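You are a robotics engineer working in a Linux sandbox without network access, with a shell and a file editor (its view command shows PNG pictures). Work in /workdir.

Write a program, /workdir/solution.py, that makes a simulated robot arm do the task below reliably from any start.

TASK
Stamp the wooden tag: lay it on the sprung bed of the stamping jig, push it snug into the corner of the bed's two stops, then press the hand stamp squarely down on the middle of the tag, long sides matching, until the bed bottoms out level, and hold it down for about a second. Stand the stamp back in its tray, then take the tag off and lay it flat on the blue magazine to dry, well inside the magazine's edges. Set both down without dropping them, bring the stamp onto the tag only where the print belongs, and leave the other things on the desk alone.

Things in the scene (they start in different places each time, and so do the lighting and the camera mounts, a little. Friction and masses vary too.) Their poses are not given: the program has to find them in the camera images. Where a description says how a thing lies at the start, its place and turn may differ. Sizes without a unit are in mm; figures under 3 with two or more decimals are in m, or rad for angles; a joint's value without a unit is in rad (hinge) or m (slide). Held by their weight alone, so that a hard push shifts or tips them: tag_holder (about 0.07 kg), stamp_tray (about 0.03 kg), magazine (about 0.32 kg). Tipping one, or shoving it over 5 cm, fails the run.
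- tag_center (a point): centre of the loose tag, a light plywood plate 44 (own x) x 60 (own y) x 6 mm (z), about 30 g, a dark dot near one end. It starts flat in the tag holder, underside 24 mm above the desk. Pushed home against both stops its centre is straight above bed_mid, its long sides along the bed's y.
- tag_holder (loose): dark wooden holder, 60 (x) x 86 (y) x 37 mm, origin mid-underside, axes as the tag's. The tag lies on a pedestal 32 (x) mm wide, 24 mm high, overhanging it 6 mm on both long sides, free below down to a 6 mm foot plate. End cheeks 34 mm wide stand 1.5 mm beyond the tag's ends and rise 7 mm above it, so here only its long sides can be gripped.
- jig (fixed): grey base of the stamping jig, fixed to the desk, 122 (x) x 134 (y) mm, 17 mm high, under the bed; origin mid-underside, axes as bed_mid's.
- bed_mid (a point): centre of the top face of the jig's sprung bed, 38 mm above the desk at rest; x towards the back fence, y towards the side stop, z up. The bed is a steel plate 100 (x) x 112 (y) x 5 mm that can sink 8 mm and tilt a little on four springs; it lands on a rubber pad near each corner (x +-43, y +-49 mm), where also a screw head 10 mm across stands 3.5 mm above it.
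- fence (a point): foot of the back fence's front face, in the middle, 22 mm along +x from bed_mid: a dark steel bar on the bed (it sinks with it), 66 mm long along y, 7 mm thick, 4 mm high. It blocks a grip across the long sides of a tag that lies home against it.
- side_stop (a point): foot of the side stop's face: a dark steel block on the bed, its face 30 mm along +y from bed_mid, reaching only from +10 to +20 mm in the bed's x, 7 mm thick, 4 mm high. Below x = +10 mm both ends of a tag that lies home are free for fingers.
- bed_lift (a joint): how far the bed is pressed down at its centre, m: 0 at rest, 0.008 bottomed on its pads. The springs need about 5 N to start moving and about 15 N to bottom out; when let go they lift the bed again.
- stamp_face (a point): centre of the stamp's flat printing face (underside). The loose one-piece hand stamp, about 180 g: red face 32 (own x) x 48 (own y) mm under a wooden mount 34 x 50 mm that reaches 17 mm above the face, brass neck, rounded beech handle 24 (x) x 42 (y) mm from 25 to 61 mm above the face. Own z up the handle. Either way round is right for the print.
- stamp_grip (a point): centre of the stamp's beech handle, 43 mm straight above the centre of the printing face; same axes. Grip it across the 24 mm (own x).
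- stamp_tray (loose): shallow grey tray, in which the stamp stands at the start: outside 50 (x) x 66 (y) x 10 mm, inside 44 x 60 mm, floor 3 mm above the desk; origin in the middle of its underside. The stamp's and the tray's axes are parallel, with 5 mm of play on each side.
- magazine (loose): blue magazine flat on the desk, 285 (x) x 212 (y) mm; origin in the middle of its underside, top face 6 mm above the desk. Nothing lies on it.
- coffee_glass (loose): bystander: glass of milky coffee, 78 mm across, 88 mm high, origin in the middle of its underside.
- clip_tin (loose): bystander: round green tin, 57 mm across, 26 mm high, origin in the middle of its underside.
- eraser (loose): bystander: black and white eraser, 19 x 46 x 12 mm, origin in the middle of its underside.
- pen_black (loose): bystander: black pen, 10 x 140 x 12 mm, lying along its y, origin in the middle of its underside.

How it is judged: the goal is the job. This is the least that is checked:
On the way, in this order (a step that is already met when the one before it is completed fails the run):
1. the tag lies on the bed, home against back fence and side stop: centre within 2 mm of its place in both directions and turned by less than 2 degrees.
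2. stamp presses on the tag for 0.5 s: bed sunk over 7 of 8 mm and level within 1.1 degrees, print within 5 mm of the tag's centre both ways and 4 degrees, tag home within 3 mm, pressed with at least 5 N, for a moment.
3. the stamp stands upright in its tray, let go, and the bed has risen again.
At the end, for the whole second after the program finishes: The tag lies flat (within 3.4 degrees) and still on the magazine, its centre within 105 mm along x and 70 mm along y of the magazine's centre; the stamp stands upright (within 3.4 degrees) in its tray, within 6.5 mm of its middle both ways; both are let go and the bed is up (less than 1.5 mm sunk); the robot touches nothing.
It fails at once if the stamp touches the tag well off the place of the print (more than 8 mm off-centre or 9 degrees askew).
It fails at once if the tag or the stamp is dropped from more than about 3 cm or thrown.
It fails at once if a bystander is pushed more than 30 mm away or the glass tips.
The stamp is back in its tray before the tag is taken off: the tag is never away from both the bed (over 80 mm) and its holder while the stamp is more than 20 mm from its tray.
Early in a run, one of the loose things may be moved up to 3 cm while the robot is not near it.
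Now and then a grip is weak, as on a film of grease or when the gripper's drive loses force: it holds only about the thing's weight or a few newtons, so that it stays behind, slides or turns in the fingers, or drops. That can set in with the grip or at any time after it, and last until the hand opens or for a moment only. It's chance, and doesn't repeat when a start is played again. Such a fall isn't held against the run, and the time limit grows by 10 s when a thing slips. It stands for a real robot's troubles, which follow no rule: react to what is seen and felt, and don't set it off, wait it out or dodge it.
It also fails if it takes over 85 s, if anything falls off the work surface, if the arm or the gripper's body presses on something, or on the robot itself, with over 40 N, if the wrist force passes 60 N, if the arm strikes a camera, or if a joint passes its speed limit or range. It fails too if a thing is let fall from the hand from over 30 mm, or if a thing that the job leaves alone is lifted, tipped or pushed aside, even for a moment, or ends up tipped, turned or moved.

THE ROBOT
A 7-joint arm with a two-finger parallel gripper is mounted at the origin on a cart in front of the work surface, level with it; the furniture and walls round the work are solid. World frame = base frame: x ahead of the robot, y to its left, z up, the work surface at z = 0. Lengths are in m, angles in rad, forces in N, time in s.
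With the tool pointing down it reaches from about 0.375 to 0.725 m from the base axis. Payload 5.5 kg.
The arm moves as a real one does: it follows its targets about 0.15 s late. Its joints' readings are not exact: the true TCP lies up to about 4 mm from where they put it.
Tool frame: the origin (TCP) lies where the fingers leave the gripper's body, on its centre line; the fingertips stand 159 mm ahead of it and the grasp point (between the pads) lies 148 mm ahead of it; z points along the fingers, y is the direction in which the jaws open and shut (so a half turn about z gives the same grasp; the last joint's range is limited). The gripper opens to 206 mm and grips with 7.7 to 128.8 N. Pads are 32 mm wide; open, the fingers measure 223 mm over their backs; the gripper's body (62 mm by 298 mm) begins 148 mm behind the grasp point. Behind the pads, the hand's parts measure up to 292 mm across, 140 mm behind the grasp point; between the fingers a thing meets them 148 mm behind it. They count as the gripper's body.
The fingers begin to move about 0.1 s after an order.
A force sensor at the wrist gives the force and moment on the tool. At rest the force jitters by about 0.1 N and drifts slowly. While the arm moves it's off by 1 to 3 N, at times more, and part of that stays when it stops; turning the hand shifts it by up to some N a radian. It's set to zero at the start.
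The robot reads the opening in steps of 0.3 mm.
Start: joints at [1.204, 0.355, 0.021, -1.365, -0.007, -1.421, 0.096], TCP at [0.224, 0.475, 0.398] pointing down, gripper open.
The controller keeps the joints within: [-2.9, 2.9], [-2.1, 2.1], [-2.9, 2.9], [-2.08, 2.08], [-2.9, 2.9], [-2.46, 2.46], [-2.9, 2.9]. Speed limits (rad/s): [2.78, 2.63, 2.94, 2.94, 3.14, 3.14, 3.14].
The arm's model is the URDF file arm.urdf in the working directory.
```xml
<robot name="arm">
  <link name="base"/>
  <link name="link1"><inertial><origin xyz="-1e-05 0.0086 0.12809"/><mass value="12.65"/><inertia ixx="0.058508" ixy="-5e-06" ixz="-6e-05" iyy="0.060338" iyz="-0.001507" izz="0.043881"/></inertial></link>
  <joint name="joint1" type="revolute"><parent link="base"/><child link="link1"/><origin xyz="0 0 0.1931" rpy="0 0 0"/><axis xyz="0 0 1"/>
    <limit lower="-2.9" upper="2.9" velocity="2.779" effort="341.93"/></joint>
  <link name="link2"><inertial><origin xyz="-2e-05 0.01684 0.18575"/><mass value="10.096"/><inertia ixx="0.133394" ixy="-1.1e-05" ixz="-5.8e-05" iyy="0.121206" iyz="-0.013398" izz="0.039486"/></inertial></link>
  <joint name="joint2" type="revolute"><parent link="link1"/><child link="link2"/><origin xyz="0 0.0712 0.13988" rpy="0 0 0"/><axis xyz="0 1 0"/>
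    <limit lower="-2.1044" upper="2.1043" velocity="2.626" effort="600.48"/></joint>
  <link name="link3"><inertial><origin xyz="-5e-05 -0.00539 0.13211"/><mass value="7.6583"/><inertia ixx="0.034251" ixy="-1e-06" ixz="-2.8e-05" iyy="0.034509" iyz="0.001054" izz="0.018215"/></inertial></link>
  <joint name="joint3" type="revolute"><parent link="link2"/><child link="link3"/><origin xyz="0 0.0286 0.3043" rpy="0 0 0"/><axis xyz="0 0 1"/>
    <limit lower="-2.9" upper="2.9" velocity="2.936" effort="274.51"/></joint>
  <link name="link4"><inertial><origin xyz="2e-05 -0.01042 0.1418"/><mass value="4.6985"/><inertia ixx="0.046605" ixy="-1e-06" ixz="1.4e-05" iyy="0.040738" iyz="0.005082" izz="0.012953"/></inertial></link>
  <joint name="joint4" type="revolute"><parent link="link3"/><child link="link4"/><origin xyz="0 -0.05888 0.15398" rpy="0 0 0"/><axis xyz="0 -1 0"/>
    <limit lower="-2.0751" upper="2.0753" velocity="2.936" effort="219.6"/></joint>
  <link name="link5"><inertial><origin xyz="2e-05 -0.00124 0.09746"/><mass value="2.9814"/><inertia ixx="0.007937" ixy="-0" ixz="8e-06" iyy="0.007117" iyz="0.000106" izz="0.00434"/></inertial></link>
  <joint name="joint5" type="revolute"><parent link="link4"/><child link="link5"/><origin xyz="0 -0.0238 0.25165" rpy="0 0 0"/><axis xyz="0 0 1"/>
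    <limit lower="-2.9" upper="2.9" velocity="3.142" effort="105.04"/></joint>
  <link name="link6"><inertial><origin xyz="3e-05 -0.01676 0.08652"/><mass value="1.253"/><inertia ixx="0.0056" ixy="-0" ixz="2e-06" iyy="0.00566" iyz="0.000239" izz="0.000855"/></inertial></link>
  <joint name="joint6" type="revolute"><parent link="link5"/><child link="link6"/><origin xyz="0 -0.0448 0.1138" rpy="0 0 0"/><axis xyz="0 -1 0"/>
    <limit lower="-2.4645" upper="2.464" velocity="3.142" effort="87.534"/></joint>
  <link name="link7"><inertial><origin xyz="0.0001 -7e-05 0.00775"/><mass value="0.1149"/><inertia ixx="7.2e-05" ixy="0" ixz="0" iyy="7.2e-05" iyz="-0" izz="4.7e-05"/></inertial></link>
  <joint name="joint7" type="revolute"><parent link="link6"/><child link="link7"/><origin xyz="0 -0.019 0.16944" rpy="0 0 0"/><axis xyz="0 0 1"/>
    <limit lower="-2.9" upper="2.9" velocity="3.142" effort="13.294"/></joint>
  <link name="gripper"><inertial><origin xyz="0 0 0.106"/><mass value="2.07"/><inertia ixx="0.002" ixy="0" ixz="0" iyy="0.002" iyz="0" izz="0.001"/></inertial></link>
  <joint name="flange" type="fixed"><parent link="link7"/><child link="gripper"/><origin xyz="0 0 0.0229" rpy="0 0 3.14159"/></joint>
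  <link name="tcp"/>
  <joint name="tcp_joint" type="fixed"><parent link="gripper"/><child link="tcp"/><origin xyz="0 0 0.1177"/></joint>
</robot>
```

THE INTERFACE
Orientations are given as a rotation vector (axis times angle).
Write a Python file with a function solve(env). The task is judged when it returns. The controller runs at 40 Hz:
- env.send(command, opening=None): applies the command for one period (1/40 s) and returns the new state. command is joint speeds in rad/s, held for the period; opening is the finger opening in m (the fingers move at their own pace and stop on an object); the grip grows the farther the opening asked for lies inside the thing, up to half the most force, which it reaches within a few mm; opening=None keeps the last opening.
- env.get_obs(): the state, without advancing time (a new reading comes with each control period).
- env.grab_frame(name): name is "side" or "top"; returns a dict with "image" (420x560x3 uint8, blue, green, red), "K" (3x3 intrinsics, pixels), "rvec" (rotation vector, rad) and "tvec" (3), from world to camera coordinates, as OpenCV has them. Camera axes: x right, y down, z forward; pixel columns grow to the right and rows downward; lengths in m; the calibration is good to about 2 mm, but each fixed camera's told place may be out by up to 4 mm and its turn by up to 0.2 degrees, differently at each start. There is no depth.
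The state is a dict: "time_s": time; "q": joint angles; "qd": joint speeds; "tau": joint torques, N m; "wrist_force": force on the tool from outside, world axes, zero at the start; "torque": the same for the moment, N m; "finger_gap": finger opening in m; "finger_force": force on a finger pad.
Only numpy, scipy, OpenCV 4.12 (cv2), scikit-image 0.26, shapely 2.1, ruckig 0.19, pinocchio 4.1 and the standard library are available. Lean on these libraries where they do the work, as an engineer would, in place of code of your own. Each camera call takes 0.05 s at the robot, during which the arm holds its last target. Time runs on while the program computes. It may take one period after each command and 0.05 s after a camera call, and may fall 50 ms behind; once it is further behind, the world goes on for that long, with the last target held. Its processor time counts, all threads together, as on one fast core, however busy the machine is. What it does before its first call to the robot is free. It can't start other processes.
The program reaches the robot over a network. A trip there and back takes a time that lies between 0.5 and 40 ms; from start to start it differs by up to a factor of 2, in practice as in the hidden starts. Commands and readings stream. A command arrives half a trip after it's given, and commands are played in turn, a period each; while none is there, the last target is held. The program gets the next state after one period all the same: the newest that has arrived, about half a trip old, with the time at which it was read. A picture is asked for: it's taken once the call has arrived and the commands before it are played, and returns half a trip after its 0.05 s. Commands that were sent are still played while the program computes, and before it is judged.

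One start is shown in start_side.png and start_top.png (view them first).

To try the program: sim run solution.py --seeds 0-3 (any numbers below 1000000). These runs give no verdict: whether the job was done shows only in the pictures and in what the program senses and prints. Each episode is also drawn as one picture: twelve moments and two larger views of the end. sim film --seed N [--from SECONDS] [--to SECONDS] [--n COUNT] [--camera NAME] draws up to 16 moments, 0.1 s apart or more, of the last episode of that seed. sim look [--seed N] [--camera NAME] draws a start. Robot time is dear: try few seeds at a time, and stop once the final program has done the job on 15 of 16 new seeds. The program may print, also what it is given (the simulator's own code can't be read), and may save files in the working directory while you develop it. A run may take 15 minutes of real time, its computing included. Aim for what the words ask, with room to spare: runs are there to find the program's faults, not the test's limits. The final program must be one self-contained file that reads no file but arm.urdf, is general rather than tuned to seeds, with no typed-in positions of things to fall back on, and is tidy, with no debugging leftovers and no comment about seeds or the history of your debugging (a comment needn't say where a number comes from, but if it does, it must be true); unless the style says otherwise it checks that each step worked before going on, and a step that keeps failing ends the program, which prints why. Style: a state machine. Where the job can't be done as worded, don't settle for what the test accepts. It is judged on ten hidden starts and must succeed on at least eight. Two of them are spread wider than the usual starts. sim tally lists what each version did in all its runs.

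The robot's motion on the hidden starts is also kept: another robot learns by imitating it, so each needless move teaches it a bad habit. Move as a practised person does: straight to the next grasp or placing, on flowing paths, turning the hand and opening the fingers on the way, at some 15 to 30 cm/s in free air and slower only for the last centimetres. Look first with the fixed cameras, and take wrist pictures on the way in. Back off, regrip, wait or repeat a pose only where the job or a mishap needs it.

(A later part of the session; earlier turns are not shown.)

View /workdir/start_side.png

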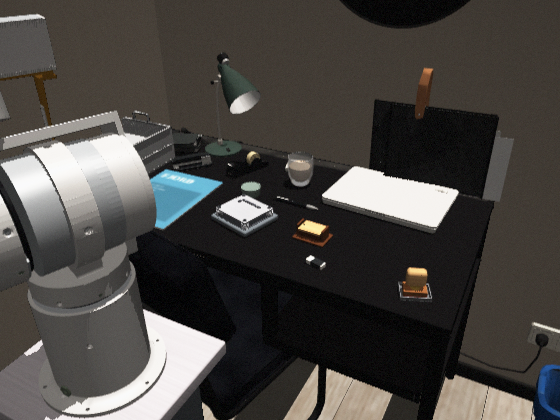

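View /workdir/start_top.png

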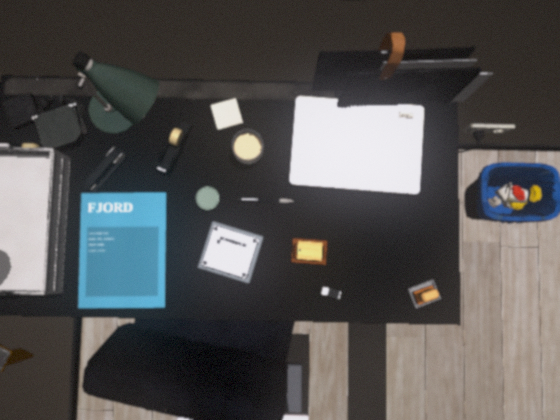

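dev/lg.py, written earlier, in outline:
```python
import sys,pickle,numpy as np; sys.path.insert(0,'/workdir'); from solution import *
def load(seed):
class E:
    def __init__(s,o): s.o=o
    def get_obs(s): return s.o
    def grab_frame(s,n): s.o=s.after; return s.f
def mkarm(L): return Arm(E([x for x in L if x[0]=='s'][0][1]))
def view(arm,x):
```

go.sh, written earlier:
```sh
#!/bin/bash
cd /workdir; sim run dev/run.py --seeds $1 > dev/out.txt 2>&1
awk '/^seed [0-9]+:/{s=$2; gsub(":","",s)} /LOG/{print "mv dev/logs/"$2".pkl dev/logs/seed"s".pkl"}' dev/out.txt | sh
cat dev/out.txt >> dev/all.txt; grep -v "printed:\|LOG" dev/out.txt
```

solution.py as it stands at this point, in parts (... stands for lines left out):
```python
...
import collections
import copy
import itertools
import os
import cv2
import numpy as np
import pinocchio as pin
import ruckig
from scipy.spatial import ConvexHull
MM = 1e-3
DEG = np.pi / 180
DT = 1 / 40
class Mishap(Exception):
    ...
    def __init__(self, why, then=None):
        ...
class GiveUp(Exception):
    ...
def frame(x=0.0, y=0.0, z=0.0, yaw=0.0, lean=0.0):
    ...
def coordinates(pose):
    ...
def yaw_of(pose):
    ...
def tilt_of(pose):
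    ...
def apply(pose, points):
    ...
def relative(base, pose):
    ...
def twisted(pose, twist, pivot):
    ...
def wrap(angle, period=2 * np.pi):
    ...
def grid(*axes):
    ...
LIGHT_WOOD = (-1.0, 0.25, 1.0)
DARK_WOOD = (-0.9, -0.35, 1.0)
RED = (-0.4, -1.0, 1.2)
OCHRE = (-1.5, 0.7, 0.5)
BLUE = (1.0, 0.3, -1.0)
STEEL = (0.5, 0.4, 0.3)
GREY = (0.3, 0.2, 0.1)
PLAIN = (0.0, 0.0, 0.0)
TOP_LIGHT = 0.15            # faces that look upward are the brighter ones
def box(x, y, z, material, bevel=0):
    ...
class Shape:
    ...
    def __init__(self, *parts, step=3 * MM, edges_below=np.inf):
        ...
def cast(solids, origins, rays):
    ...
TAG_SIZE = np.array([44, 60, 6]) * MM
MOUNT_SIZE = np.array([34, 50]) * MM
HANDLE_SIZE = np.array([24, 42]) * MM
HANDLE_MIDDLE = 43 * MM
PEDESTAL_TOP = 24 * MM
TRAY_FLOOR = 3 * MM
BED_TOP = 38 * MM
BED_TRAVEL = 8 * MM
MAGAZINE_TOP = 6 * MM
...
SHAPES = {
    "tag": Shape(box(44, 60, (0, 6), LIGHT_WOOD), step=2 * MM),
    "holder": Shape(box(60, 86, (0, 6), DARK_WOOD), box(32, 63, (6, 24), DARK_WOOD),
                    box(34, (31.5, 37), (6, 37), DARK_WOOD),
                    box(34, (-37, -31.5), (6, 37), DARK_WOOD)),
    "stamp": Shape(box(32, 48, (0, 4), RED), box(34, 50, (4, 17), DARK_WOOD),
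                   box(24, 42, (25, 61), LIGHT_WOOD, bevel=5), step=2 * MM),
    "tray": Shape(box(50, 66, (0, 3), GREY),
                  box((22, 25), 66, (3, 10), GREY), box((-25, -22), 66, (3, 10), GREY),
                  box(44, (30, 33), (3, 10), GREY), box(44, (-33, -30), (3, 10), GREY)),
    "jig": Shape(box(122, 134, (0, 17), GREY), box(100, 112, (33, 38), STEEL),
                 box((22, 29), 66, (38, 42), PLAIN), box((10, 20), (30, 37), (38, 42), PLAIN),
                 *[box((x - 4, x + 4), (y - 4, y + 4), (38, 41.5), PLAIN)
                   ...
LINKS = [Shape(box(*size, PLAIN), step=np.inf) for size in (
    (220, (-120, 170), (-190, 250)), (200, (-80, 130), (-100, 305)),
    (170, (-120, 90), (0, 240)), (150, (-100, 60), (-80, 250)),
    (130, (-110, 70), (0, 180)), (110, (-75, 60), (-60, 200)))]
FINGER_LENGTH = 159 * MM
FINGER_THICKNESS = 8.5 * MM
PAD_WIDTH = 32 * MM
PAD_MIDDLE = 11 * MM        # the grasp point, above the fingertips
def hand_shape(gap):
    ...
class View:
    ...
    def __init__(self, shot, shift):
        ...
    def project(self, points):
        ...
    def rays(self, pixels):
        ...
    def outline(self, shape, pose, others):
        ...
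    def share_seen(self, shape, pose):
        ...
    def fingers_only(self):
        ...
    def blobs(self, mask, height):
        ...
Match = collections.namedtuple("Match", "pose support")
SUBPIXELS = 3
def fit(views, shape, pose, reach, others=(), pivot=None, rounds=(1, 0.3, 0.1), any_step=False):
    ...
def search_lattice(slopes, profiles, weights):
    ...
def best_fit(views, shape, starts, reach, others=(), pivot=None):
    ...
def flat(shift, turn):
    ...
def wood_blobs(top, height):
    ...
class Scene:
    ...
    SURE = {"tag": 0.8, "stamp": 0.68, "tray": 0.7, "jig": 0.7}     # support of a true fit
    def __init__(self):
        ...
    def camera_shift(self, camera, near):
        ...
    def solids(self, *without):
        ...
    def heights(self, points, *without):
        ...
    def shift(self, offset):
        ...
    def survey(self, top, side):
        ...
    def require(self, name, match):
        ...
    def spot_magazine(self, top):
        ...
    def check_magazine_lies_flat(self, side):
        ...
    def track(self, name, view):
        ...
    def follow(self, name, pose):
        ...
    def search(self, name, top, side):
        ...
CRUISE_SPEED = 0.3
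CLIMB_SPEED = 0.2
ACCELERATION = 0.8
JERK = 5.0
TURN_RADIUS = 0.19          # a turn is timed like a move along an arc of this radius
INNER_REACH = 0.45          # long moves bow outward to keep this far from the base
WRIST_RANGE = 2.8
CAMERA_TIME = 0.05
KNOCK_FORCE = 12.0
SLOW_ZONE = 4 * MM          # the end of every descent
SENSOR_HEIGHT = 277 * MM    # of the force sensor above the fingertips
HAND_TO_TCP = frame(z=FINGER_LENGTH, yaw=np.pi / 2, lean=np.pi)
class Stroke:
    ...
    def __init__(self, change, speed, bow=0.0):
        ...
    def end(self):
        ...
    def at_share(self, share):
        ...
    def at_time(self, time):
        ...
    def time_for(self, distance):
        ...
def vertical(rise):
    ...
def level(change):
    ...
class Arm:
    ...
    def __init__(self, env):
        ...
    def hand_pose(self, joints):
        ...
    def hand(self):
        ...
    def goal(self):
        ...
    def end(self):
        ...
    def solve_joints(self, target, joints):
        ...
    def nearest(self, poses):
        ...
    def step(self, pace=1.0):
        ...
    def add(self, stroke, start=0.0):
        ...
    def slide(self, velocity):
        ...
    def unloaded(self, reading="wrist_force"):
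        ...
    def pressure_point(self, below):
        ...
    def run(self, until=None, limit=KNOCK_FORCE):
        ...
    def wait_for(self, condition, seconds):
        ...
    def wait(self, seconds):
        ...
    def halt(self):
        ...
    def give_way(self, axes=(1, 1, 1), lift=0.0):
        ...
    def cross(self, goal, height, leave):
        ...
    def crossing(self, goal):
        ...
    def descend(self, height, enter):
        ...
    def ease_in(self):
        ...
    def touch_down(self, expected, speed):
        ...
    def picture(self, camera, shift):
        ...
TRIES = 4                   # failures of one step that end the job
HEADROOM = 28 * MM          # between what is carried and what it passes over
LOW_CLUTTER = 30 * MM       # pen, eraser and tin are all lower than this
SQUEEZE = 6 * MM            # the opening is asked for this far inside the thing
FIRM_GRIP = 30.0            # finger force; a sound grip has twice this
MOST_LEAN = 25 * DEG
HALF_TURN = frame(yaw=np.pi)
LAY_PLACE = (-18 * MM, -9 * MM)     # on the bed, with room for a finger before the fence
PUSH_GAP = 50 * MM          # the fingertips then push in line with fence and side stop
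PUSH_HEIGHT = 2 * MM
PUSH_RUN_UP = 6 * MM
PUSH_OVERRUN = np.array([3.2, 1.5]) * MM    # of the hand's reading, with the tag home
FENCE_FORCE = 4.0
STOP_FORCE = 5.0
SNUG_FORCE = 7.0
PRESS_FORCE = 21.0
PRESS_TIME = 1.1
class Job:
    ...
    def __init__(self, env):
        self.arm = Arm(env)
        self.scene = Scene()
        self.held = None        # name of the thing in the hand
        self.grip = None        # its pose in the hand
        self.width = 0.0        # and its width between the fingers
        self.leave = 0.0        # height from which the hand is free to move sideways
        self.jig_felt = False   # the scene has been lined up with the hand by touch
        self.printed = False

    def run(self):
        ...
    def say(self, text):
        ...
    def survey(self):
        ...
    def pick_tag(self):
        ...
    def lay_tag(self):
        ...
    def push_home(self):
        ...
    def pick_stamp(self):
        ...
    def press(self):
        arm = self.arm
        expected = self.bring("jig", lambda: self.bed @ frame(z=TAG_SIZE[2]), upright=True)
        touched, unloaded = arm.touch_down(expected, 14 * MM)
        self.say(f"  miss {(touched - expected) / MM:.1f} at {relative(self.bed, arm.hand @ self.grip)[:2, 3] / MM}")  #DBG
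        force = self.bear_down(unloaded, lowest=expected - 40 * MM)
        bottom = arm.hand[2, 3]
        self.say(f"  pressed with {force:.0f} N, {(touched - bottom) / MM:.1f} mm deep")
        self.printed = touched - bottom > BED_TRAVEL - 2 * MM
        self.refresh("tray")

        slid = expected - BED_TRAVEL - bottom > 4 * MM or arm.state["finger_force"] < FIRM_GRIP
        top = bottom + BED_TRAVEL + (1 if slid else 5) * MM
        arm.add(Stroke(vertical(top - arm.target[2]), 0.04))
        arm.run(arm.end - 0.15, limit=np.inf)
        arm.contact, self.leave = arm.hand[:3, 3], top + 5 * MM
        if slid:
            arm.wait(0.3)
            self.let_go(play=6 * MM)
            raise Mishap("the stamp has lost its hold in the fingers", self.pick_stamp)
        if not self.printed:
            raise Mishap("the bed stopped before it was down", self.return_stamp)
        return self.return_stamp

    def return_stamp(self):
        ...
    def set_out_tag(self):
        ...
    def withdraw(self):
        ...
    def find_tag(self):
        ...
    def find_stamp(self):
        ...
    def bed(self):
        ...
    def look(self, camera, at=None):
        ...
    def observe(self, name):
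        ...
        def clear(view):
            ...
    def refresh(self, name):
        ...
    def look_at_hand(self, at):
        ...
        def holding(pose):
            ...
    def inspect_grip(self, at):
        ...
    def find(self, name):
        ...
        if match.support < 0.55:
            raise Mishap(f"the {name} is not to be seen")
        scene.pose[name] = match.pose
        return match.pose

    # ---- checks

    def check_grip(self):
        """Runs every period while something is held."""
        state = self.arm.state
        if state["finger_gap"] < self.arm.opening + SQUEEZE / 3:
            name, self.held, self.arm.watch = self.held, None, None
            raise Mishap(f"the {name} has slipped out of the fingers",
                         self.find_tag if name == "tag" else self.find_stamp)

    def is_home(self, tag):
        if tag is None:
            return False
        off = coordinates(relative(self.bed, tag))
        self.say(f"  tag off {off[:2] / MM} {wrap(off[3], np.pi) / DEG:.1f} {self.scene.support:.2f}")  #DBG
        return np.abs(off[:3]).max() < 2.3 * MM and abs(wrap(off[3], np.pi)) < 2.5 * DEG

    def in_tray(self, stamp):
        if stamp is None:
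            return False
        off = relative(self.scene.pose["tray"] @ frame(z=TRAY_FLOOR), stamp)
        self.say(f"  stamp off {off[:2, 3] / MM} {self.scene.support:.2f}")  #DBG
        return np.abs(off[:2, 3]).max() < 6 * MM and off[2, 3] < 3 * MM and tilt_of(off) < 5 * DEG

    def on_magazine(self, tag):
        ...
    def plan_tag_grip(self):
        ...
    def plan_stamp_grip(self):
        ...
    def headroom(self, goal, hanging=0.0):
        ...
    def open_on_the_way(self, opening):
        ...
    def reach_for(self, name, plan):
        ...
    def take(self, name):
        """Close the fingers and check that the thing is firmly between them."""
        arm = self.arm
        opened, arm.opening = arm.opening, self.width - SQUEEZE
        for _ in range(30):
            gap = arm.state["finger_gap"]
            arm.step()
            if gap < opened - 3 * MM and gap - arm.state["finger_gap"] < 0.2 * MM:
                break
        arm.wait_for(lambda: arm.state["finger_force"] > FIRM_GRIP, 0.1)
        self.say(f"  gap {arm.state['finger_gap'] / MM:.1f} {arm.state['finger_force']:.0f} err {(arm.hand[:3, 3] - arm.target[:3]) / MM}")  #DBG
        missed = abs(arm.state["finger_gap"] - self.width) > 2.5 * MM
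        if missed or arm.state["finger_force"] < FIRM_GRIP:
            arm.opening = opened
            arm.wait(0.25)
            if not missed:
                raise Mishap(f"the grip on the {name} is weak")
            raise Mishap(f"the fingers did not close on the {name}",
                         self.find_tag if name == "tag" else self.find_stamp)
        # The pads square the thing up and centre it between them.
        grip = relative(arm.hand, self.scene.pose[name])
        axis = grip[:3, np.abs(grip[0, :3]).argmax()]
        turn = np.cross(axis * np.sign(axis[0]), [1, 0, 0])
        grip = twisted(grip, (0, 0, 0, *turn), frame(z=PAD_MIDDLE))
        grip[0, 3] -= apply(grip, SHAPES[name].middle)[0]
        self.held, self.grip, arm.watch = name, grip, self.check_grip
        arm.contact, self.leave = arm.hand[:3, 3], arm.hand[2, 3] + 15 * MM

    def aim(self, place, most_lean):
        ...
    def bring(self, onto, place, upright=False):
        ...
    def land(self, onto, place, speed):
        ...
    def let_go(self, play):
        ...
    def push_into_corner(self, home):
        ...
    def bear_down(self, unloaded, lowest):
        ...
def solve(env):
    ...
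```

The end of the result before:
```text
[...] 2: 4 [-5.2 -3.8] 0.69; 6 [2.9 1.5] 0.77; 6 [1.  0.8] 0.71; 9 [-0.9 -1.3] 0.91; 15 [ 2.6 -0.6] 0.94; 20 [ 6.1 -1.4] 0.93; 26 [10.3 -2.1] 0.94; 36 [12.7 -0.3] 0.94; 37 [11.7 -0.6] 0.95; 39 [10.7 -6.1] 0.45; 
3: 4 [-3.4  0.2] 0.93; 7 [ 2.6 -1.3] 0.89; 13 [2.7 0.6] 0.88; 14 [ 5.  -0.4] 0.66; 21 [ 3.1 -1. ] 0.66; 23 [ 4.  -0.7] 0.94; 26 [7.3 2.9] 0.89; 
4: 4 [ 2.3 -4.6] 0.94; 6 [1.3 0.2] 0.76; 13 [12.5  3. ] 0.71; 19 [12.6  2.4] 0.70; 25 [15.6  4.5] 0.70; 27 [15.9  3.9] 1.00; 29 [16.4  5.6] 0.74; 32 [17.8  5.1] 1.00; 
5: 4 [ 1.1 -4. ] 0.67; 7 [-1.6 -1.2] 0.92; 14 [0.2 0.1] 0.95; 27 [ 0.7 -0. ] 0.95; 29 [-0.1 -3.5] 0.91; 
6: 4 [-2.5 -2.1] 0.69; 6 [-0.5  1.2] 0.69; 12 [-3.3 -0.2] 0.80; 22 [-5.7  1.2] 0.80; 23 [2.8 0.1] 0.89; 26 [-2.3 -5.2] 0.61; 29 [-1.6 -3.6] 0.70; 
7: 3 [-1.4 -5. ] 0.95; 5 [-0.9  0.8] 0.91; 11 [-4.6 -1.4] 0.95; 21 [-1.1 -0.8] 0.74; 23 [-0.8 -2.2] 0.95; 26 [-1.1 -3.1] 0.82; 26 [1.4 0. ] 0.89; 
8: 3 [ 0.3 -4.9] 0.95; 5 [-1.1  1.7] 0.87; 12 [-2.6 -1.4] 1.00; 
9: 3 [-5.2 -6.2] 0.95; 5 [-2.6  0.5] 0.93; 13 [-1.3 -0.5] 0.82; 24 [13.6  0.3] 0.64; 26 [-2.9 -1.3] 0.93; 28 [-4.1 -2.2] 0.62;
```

```bash
cd /workdir; dev/go.sh 8,10,11,12
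```

```text
seed 8: ran (36.72 s, 0.17 s of it while the program computed)
  peaks (forces smoothed over 0.04 s; joint_speed as a share of its limit): {'wrist_N': 28.29, 'joint_speed': 0.55}
      0.0 s  survey
      0.1 s  pick_tag
      2.9 s    fingers [ 0.4 -4.8] 0.95
      2.9 s    seen [-0.8 -0.4] 0.6 0.99
      3.8 s    gap 43.5 64 err [1.1 0.6 0.9]
      3.8 s  lay_tag
      4.8 s    fingers [-0.9  1.6] 0.86
      4.8 s    slip [ 2.2 -1.7] -2.3 0.97
      4.8 s    along 2.2 up -0.8 grip z 1.3
      5.8 s    miss -0.4 at [ 0.9 -0.7] point [ 18.4 -21.8]
      6.0 s  push_home
      9.9 s    force [11.7 17. ] -5.5
     10.0 s    stops felt [0.5 0.3] mm
     10.0 s  pick_stamp
     12.0 s    seen [-0.4  0.1] -0.6 0.75
     13.0 s    tag off [-0.   0.1] -0.6 0.89
     13.2 s    gap 23.8 64 err [ 0.7 -0.3  0.7]
     13.2 s  press
     13.8 s    the stamp has slipped out of the fingers
     14.0 s  find_stamp
     14.2 s    tray [-2.8 -0.8] 0.88
     14.2 s  pick_stamp
     14.7 s    seen [0.7 0. ] 0.3 0.70
     15.5 s    tag off [-0.   0.1] -0.6 0.89
     15.8 s    gap 23.8 64 err [ 0.3 -0.8  0.6]
     15.8 s  press
     16.4 s    the stamp has slipped out of the fingers
     16.6 s  find_stamp
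     16.8 s    tray [-0.9  0.4] 0.88
     16.8 s  pick_stamp
     17.2 s    seen [-0.7 -0.1] -0.6 0.84
     18.1 s    tag off [-0.   0.1] -0.6 0.89
     18.4 s    gap 23.8 64 err [ 0.3 -0.6  0.6]
     18.4 s  press
     20.4 s    slip [ 0.6 -0.1] 0.8 0.78
     20.4 s    along 0.9 up -0.1 grip z -32.6
     21.3 s    miss -0.2 at [ 1.1 -1. ]
     23.5 s    pressed with 30 N, 8.0 mm deep
     23.5 s    tray [-0.7  1. ] 0.90
     23.9 s  return_stamp
     25.9 s    slip [-0.2  0.7] 0.0 0.83
     25.9 s    along -0.2 up 0.5 grip z -32.6
     27.4 s    miss -0.0 at [ 0.3 -0.5] point [-8.7  2.7]
     27.9 s  pick_tag
     30.1 s    seen [-4.3  0.4] -1.2 0.91
     30.8 s    stamp off [ 0.5 -1.7] 0.85
     31.1 s    gap 59.0 64 err [ 0.9 -0.   0.8]
     31.1 s  set_out_tag
     32.7 s    slip [ 2.1 -2. ] -2.6 0.97
     32.7 s    along 2.5 up -2.2 grip z -1.5
     33.9 s    miss 0.2 at [-0.9  0.4] point [-4.2 -4.5]
     34.4 s  withdraw
     35.4 s    tag on magazine [26.3 -2.8] 0.97
     35.4 s  done
seed 10: ran (31.27 s, 0.21 s of it while the program computed)
  peaks (forces smoothed over 0.04 s; joint_speed as a share of its limit): {'wrist_N': 26.17, 'joint_speed': 0.63}
      0.0 s  survey
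      0.1 s  pick_tag
      3.7 s    fingers [-3.7 -5.6] 0.95
      3.7 s    seen [-0.1 -0.3] 0.3 1.00
      4.7 s    gap 43.5 64 err [ 0.8 -0.2  0.8]
      4.7 s  lay_tag
      6.7 s    fingers [ 2.1 -0.5] 0.92
      6.7 s    slip [ 1.1 -1.3] -0.8 0.93
      6.7 s    along 1.3 up -1.2 grip z 1.4
      7.6 s    miss -0.5 at [ 1.  -0.2] point [ 26.4 -19.7]
      7.7 s  push_home
     11.7 s    force [13.3 18.6] -5.8
     11.8 s    stops felt [0.6 1.3] mm
     11.8 s  pick_stamp
     13.3 s    seen [0.1 0. ] 0.8 0.86
     14.3 s    tag off [0.3 0.1] -0.6 0.98
     14.6 s    gap 23.8 64 err [ 0.8 -0.2  0.7]
     14.6 s  press
     16.1 s    slip [ 1.7 -0.2] -1.7 0.79
     16.1 s    along 1.2 up -0.2 grip z -32.7
     17.0 s    miss -0.6 at [1.1 0.1]
     19.0 s    pressed with 26 N, 7.6 mm deep
     19.0 s    tray [-1.1 -0.5] 0.90
     19.4 s  return_stamp
     20.9 s    slip [ 0.2 -0.4] -1.8 0.76
     20.9 s    along -0.3 up -0.3 grip z -32.7
     22.4 s    miss 0.0 at [ 0.6 -0.3] point [2.7 1.2]
     22.9 s  pick_tag
     24.5 s    seen [-2.5 -0.2] 0.5 0.97
     25.3 s    stamp off [ 0.6 -1.2] 0.74
     25.6 s    gap 59.0 64 err [ 1.  -0.1  0.8]
     25.6 s  set_out_tag
     27.2 s    slip [ 2.1 -0.8] -0.2 0.98
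     27.2 s    along 2.0 up -0.6 grip z -1.5
     28.5 s    miss 0.2 at [-0.8  0.4] point [-0.2 -3.3]
     28.9 s  withdraw
     30.0 s    tag on magazine [24.  -1.4] 0.96
     30.0 s  done
seed 11: ran (31.43 s, 0.19 s of it while the program computed)
  peaks (forces smoothed over 0.04 s; joint_speed as a share of its limit): {'wrist_N': 22.5, 'joint_speed': 0.66}
      0.0 s  survey
      0.1 s  pick_tag
      3.4 s    fingers [ 2.7 -5.2] 0.70
      3.4 s    seen [0.1 0.1] 0.5 0.94
      4.5 s    gap 43.5 64 err [ 0.8 -0.2  0.7]
      4.5 s  lay_tag
      5.6 s    fingers [1.8 5.5] 0.78
      5.6 s    slip [2.8 0.1] -1.6 0.82
      5.6 s    along 3.4 up -0.1 grip z 1.5
      6.6 s    miss -0.3 at [ 1.1 -0.9] point [ 26.  -18.6]
      6.7 s  push_home
     10.1 s    force [ 7.1 12.2] -2.7
     10.2 s    stops felt [-0.4 -2.2] mm
     10.2 s  pick_stamp
     12.1 s    seen [-1.2 -0.1] 0.6 0.83
     13.0 s    tag off [-0.6 -0.9] -1.6 0.96
     13.3 s    gap 23.8 64 err [ 0.2 -0.9  0.8]
     13.3 s  press
     15.1 s    slip [ 1.7 -1.3] -1.5 0.75
     15.1 s    along 0.8 up -1.3 grip z -32.8
     16.0 s    miss -0.2 at [1.1 0.1]
     18.1 s    pressed with 23 N, 7.9 mm deep
     18.2 s    tray [-0.7 -0.5] 0.88
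     18.6 s  return_stamp
     20.4 s    slip [1.7 0.8] -0.8 0.93
     20.4 s    along 1.1 up 0.9 grip z -32.8
     21.9 s    miss -0.0 at [ 0.6 -0.4] point [-7.6  1.5]
     22.4 s  pick_tag
     24.4 s    seen [-3.6 -0.8] -2.5 1.00
     25.2 s    stamp off [ 1.3 -2.1] 0.88
     25.5 s    gap 59.0 64 err [ 0.9 -0.4  0.8]
     25.5 s  set_out_tag
     27.4 s    slip [-5.  -2.3] 2.0 0.85
     27.4 s    along -5.4 up -1.7 grip z -1.6
     28.7 s    miss 0.2 at [ 0.2 -0.6] point [ -1.1 -15.7]
     29.2 s  withdraw
     30.1 s    tag on magazine [-28.2   3.7] 0.98
     30.1 s  done
seed 12: ran (31.34 s, 0.18 s of it while the program computed)
  peaks (forces smoothed over 0.04 s; joint_speed as a share of its limit): {'wrist_N': 28.1, 'joint_speed': 0.65}
      0.0 s  survey
      0.1 s  pick_tag
      3.5 s    fingers [-3.7 -7.2] 0.93
      3.5 s    seen [ 0.2 -0.1] 0.6 1.00
      4.5 s    gap 43.5 64 err [ 0.9 -0.2  0.8]
      4.5 s  lay_tag
      6.4 s    fingers [ 0.9 -1.4] 0.93
      6.4 s    slip [ 0.9 -1.6] -0.2 0.99
      6.4 s    along 1.1 up -1.5 grip z 1.4
      7.3 s    miss -0.4 at [ 1.1 -0.2] point [40.2  4.9]
      7.5 s  push_home
     11.6 s    force [13.6 18.9] -5.3
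     11.7 s    stops felt [0.6 2.6] mm
     11.7 s  pick_stamp
     13.3 s    seen [0.  0.5] 0.1 0.70
     14.3 s    tag off [-0.6 -0.4] -1.2 0.88
     14.5 s    gap 23.8 64 err [ 0.8 -0.1  0.7]
     14.5 s  press
     16.1 s    slip [ 3.1 -1.1] -1.1 0.69
     16.1 s    along 2.7 up -1.2 grip z -32.7
     17.0 s    miss -0.3 at [1.2 0.2]
     19.1 s    pressed with 24 N, 7.8 mm deep
     19.1 s    tray [-2.   0.1] 0.89
     19.5 s  return_stamp
     21.1 s    slip [ 0.2 -2.2] -1.5 0.70
     21.1 s    along -0.2 up -2.0 grip z -32.7
     22.5 s    miss -0.0 at [ 0.6 -0.2] point [-3.  3.]
     23.1 s  pick_tag
     24.8 s    seen [-4.3  1.1] -0.4 0.98
     25.5 s    stamp off [-0.9 -2.7] 0.77
     25.8 s    gap 59.0 64 err [ 0.8 -0.1  0.8]
     25.8 s  set_out_tag
     27.4 s    slip [-3.9 -4.6] 4.1 0.99
     27.4 s    along -4.5 up -3.6 grip z -1.5
     28.6 s    miss 0.4 at [-0.1  0.7] point [ 3.2 19. ]
     29.1 s  withdraw
     30.0 s    tag on magazine [28.2 -1.9] 1.00
     30.0 s  done
seed 8 drawn, picture: /workdir/pics/film_35_8.png
seed 10 drawn, picture: /workdir/pics/film_35_10.png
seed 11 drawn, picture: /workdir/pics/film_35_11.png
seed 12 drawn, picture: /workdir/pics/film_35_12.png
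4 run
```

```bash
cd /workdir/dev; python3 lg.py 8 13.1 14.0 2; python3 lg.py 8 15.7 16.6 2;  python3 lg.py 10 16.7 19.7 4 jig; python3 - <<'E'
from lg import *
for seed in (6,7,8,9,10,11,12):
    L=load(seed); arm=mkarm(L); t0=[x[1] for x in L if x[0]=='m' and x[2]=='return_stamp'][0]
    for x in [x for x in L if x[0]=='f' and x[3]['time_s']>t0 and not x[7]][:3]:
        v=view(arm,x); P=x[5]; B=P['jig']@frame(z=BED_TOP)
        t=fit([v],SHAPES['tag'],B,flat(.006,.06),[(SHAPES['jig'],P['jig'])]); j=fit([v],SHAPES['jig'],P['jig'],flat(.006,0),[(SHAPES['tag'],B)])
        print(seed,x[1],'tag',relative(B,t.pose)[:2,3]*1e3,'%.1f %.2f'%(yaw_of(relative(B,t.pose))/DEG,t.support),'jig',relative(P['jig'],j.pose)[:2,3]*1e3,'%.2f'%j.support)
E
```

```text
13.150 cmd [ 512.8 -389.2   34.6] act [ 513.5 -389.4   35.4] 18.3 F [ 3.3 -0.4 -0.2] gap 37.7 0
13.200 cmd [ 512.8 -389.2   34.6] act [ 513.4 -389.4   35.3] 18.3 F [ 3.  -0.4 -0.3] gap 26.6 0
13.250 cmd [ 512.8 -389.2   34.6] act [ 513.5 -389.5   35.3] 18.3 F [2.7 0.2 2.5] gap 23.8 64
    ##   gap 23.8 64 err [ 0.7 -0.3  0.7]
    ## press
13.300 cmd [ 512.8 -389.2   34.7] act [ 513.5 -389.5   35.3] 18.3 F [2.8 0.4 3.2] gap 23.8 64
13.350 cmd [ 512.8 -389.2   35.4] act [ 513.5 -389.5   35.3] 18.3 F [2.7 0.3 3.1] gap 23.8 64
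13.400 cmd [ 512.8 -389.2   37.4] act [ 513.5 -389.5   35.2] 18.3 F [2.7 0.2 3.1] gap 23.8 64
13.450 cmd [ 512.8 -389.2   41.2] act [ 513.5 -389.5   35.2] 18.3 F [ 2.7 -0.5  0.6] gap 23.8 15
13.500 cmd [ 512.8 -389.2   47. ] act [ 513.5 -389.5   35.3] 18.3 F [ 3.2 -1.  -0. ] gap 24.1 8
13.550 cmd [ 512.8 -389.2   54.5] act [ 512.3 -388.7   35.5] 18.3 F [ 4.9 -1.4 -2.8] gap 24.1 8
13.600 cmd [ 512.8 -388.8   63. ] act [ 510.  -387.3   37.6] 18.3 F [ 3.3 -0.1 -3.7] gap 24.1 8
13.650 cmd [ 512.9 -387.5   72. ] act [ 508.5 -386.5   42.7] 18.3 F [ 2.7  0.4 -3.3] gap 24.1 8
13.700 cmd [ 513.  -384.6   80.8] act [ 508.8 -386.8   50.7] 18.3 F [ 2.2 -0.2 -2.8] gap 24.1 8
13.750 cmd [ 513.2 -379.7   88.8] act [ 510.  -387.7   60.5] 18.3 F [ 2.8 -0.3 -0.8] gap 23.8 8
13.800 cmd [ 513.5 -372.9   95.4] act [ 511.  -388.3   70.6] 18.1 F [ 4.1 -1.4  0.7] gap 20.5 0
    ##   the stamp has slipped out of the fingers
13.850 cmd [ 513.9 -364.6   99.8] act [ 511.9 -387.    80.2] 17.9 F [ 3.1 -3.1  2. ] gap 18.8 0
13.900 cmd [ 514.2 -357.4  102. ] act [ 512.8 -383.2   88.8] 17.8 F [ 2.6 -1.6  0.6] gap 18.3 0
13.950 cmd [ 514.4 -352.4  102.9] act [ 514.7 -377.5   96.4] 17.7 F [ 3.1 -1.8  1.8] gap 18.0 0
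15.733 cmd [ 509.1 -388.1   34.6] act [ 509.4 -388.6   35.2] 18.0 F [ 3.2 -0.5 -0.4] gap 32.1 0
15.783 cmd [ 509.1 -388.1   34.6] act [ 509.4 -388.8   35.2] 18.1 F [ 2.5 -0.9  0.4] gap 23.8 65
    ##   gap 23.8 64 err [ 0.3 -0.8  0.6]
    ## press
15.833 cmd [ 509.1 -388.1   34.6] act [ 509.3 -388.9   35.2] 18.1 F [3.8 0.7 1.7] gap 23.8 64
15.883 cmd [ 509.1 -388.1   34.9] act [ 509.3 -388.9   35.2] 18.1 F [3.6 0.6 1.6] gap 23.8 64
15.933 cmd [ 509.1 -388.1   36.2] act [ 509.4 -388.9   35.2] 18.1 F [3.7 0.7 1.6] gap 23.8 64
15.983 cmd [ 509.1 -388.1   39.1] act [ 509.3 -388.9   35.2] 18.1 F [3.7 0.6 1.6] gap 23.8 64
16.033 cmd [ 509.1 -388.1   43.9] act [ 509.2 -389.    35.2] 18.1 F [ 3.3 -0.2 -0.6] gap 23.8 12
16.083 cmd [ 509.1 -388.1   50.6] act [ 508.9 -389.    35.3] 18.1 F [ 5.  -1.8 -1.1] gap 24.1 5
16.133 cmd [ 509.1 -388.    58.6] act [ 506.9 -387.8   36.2] 18.1 F [ 3.8 -0.3 -3. ] gap 24.1 5
16.183 cmd [ 509.1 -387.2   67.5] act [ 504.8 -386.5   39.8] 18.1 F [ 2.6  0.1 -3.8] gap 24.1 5
16.233 cmd [ 509.3 -385.2   76.5] act [ 504.3 -386.1   46.4] 18.1 F [ 2.6 -0.7 -2.8] gap 24.1 5
16.283 cmd [ 509.5 -381.3   84.9] act [ 505.5 -386.4   55.5] 18.1 F [ 2.  -0.7 -2. ] gap 24.1 5
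16.333 cmd [ 509.8 -375.4   92.3] act [ 507.3 -386.4   65.6] 18.2 F [ 3.8 -1.5  0.4] gap 22.4 0
16.383 cmd [ 510.2 -367.5   97.9] act [ 509.  -385.2   75.5] 18.1 F [ 3.9 -2.3  0.3] gap 19.7 0
    ##   the stamp has slipped out of the fingers
16.433 cmd [ 510.6 -359.6  101.1] act [ 510.3 -381.9   84.6] 18.0 F [ 3.  -2.3  0. ] gap 18.6 0
16.483 cmd [ 511.  -353.4  102.5] act [ 512.  -376.8   92.8] 17.9 F [ 2.5 -0.5  1.1] gap 18.3 0
16.533 cmd [ 511.2 -349.7  103. ] act [ 513.9 -370.3   99.3] 17.9 F [ 3.  -1.2  1.8] gap 18.0 0
16.583 cmd [ 511.2 -348.9  103.1] act [ 514.7 -363.   103.3] 17.9 F [ 3.3 -1.   2.1] gap 18.0 0
    ## find_stamp
16.792 cmd [ 0.  -1.4 75.8] act [ 1.4 -2.1 78.7] -0.1 F [ 0.3 -0.8 -1.3] gap 23.8 64
16.892 cmd [ 0.  -1.4 74.4] act [ 1.4 -1.6 77.4] -0.0 F [-0.1 -1.1 -1.4] gap 23.8 64
    ##   miss -0.6 at [1.1 0.1]
16.992 cmd [ 0.  -1.4 73. ] act [ 1.1 -1.3 75.8] 0.0 F [ 0.2 -2.8  4.3] gap 23.8 64
17.092 cmd [ 0.  -1.4 71.6] act [ 1.1 -1.1 74.4] 0.0 F [-0.  -3.1  6.1] gap 23.8 64
17.192 cmd [ 0.  -1.4 70.4] act [ 1.1 -1.  73. ] 0.0 F [-0.4 -3.5  7.9] gap 23.8 64
17.292 cmd [ 0.  -1.4 69.5] act [ 1.1 -1.  71.7] 0.0 F [-0.7 -3.8  9.1] gap 23.8 64
17.392 cmd [ 0.  -1.4 68.8] act [ 1.1 -1.  70.8] 0.0 F [-0.7 -4.5 10.2] gap 23.8 64
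17.492 cmd [ 0.  -1.4 68.4] act [ 1.1 -1.  70. ] 0.0 F [-0.7 -4.7 10.8] gap 23.8 64
17.592 cmd [ 0.  -1.4 67.9] act [ 1.1 -1.  69.5] 0.0 F [-1.2 -4.9 11.5] gap 23.8 64
17.692 cmd [ 0.  -1.4 67.6] act [ 1.1 -1.  69.1] 0.0 F [-1.4 -4.9 11.9] gap 23.8 64
17.792 cmd [ 0.  -1.4 67.3] act [ 1.1 -1.  68.7] 0.0 F [-1.5 -5.3 13. ] gap 23.8 64
17.892 cmd [ 0.  -1.4 67. ] act [ 1.2 -1.  68.6] 0.0 F [-2.8 -6.  21.2] gap 23.8 64
17.992 cmd [ 0.  -1.4 67. ] act [ 1.1 -1.  68.6] 0.0 F [-2.9 -5.9 22.6] gap 23.8 64
18.092 cmd [ 0.  -1.4 67. ] act [ 1.2 -1.  68.6] 0.0 F [-5.  -5.8 25.1] gap 23.8 64
18.192 cmd [ 0.  -1.4 67. ] act [ 1.2 -1.  68.6] 0.0 F [-5.  -5.9 25.2] gap 23.8 64
18.292 cmd [ 0.  -1.4 67. ] act [ 1.2 -1.  68.6] 0.0 F [-5.1 -5.8 25.2] gap 23.8 64
18.392 cmd [ 0.  -1.4 67. ] act [ 1.1 -1.  68.6] 0.0 F [-5.  -5.8 25.1] gap 23.8 64
18.492 cmd [ 0.  -1.4 67. ] act [ 1.1 -1.  68.6] 0.0 F [-5.  -5.9 25.1] gap 23.8 64
18.592 cmd [ 0.  -1.4 67. ] act [ 1.1 -1.  68.6] 0.0 F [-5.1 -5.8 25.1] gap 23.8 64
18.692 cmd [ 0.  -1.4 67. ] act [ 1.1 -1.  68.6] 0.0 F [-5.  -5.8 25.1] gap 23.8 64
18.792 cmd [ 0.  -1.4 67. ] act [ 1.2 -1.  68.6] 0.0 F [-5.1 -5.7 25.2] gap 23.8 64
18.892 cmd [ 0.  -1.4 67. ] act [ 1.2 -1.  68.6] 0.0 F [-5.  -5.9 25.1] gap 23.8 64
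18.992 cmd [ 0.  -1.4 67. ] act [ 1.2 -1.  68.6] 0.0 F [-5.  -5.8 25.1] gap 23.8 64
    ##   pressed with 26 N, 7.6 mm deep
    pic top 18.9917 19.0417
    ##   tray [-1.1 -0.5] 0.90
19.142 cmd [ 0.  -1.4 67.9] act [ 1.2 -1.  68.6] 0.0 F [-5.  -5.8 25.1] gap 23.8 64
19.242 cmd [ 0.  -1.4 71.5] act [ 1.1 -1.  68.6] 0.0 F [-5.1 -5.8 25.2] gap 23.8 64
19.342 cmd [ 0.  -1.4 75.5] act [ 1.1 -1.  68.6] 0.0 F [ 0.8 -5.8 19.8] gap 23.8 64
19.442 cmd [ 0.  -1.4 79.4] act [ 0.2 -1.  69.6] 0.0 F [ 2.9 -0.6 10.3] gap 23.8 64
    ## return_stamp
19.542 cmd [ 0.  -1.4 82.3] act [-0.5 -1.1 72.8] 0.0 F [ 1.5 -0.4  7. ] gap 23.8 64
19.642 cmd [-0.  -1.4 87.7] act [-0.6 -1.2 76.3] 0.0 F [ 1.2 -0.5  2.7] gap 23.8 64
6 top tag [-1.6  0.2] -1.4 0.99 jig [0. 0.] 0.96
6 side tag [-1.5  0.3] -0.6 1.00 jig [-0.3  0.2] 0.85
6 side tag [-1.6  0.3] -1.1 1.00 jig [-0.8  0.1] 0.85
7 top tag [-2.  -0.1] -0.1 1.00 jig [ 0.  -0.1] 0.96
7 side tag [-2.2 -0.4] -0.4 0.99 jig [-0.9 -0. ] 0.77
7 side tag [-3.4 -0.5] -2.8 0.93 jig [-0.8 -0.7] 0.75
8 top tag [-3.1  0.2] -1.7 0.89 jig [-0.1 -0. ] 0.95
8 side tag [-2.5  0.1] -0.5 1.00 jig [-1.3 -0.5] 0.79
8 side tag [-4.9  0.4] -1.2 0.92 jig [-1.2 -1.1] 0.74
9 top tag [-3.2 -0.8] -1.1 0.97 jig [-0.1  0. ] 0.98
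9 side tag [-2.7 -0.4] -1.0 1.00 jig [-0.5 -0.5] 0.79
9 side tag [-2.1 -0.2] -0.6 1.00 jig [-1.  -0.1] 0.77
10 top tag [-1.8 -0.2] -0.2 0.97 jig [-0.  -0.1] 0.97
10 side tag [-1.9  0.5] 0.1 0.99 jig [-0.6 -1.4] 0.66
10 side tag [-2.6 -0.2] 0.6 0.97 jig [-1.3 -0.6] 0.73
11 top tag [-2.8 -1.3] -2.4 0.94 jig [-0.   0.1] 0.97
11 side tag [-4.1 -1.1] -2.9 1.00 jig [-1.  -0.1] 0.76
11 side tag [-3.8 -1.1] -2.9 1.00 jig [-0.6 -0. ] 0.77
12 top tag [-4.  -0.1] -2.6 0.88 jig [ 0.  -0.1] 0.94
12 side tag [-4.3  0.7] -1.2 1.00 jig [-2.  -0.6] 0.76
12 side tag [-4.5  1.1] -0.8 0.98 jig [-0.9 -0.2] 0.76
```

```bash
cd /workdir; cat > dev/p6.py <<'E'
exec(open('dev/ed.py').read())
rep('''TRIES = 4 ''','''TRIES = 5 ''')
rep('''        self.leave = 0.0        # height''','''        self.taken_at = None    # the hand's height when it closed, until it has lifted off
        self.leave = 0.0        # height''')
between('''    def check_grip(self):''','''    def is_home''','''    def check_grip(self):
        """Runs every period while something is held."""
        arm, name = self.arm, self.held
        if arm.state["finger_gap"] < arm.opening + SQUEEZE / 3:
            self.held = arm.watch = None
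            raise Mishap(f"the {name} has slipped out of the fingers",
                         self.find_tag if name == "tag" else self.find_stamp)
        if self.taken_at is None or arm.hand[2, 3] > self.taken_at + 3 * MM:
            self.taken_at = None
        elif arm.state["finger_force"] < FIRM_GRIP:
            arm.watch = None
            arm.give_way()
            self.let_go(play=5 * MM)
            raise Mishap(f"the grip on the {name} has gone weak",
                         self.pick_tag if name == "tag" else self.pick_stamp)

''')
between('''        missed = abs(arm.state["finger_gap"] - self.width)''','''        # The pads square''','''        if abs(arm.state["finger_gap"] - self.width) > 2.5 * MM:
            arm.opening = opened
            arm.wait(0.25)
            raise Mishap(f"the fingers did not close on the {name}",
                         self.find_tag if name == "tag" else self.find_stamp)
''')
rep('''        arm.contact, self.leave = arm.hand[:3, 3], arm.hand[2, 3] + 15 * MM
''','''        arm.contact, self.taken_at = arm.hand[:3, 3], arm.hand[2, 3]
        self.leave = self.taken_at + 15 * MM
''')
rep('''        arm.add(Stroke(vertical(top - arm.target[2]), 0.04))
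''','''        # The elbow unsticks before the shoulder, which would drag the tag towards the base.
        outward = 2 * MM * arm.target[:2] / np.hypot(*arm.target[:2])
        arm.add(Stroke(np.r_[outward, 0, 0, 0], 0.04))
        arm.add(Stroke(vertical(top - arm.target[2]), 0.04))
''')
save()
E
python3 dev/p6.py; cat dev/grab.py dev/t4.py
```

```text
import numpy as np, pickle, time, os
def solve(env):
    o=env.get_obs()
    d={'obs':o}
    for n in ('top','side'):
        d[n]=[]
        for i in range(4):
            f=env.grab_frame(n); d[n].append(f)
    k=int(abs(f['tvec'][0])*1e6)
    print(k)
    pickle.dump(d,open('dev/s_%d.pkl'%k,'wb'))
import sys,pickle,time,glob; sys.path.insert(0,'.'); from solution import *
np.set_printoptions(precision=1,suppress=True,linewidth=200)
cv2.setNumThreads(1)
for s in range(12):
    d=pickle.load(open(f'dev/seed{s}.pkl','rb')); sc=Scene(); t=time.process_time()
    sc.survey(View(d['top'][0],np.zeros(3)),View(d['side'][0],np.zeros(3)))
    print(s,'%.2f'%(time.process_time()-t),[e[:2]*1e3 for _,e in sc.side_errors],{k:np.r_[v[:2,3]*1e3,yaw_of(v)/DEG].round().astype(int).tolist() for k,v in sc.pose.items() if k!='holder'})
```

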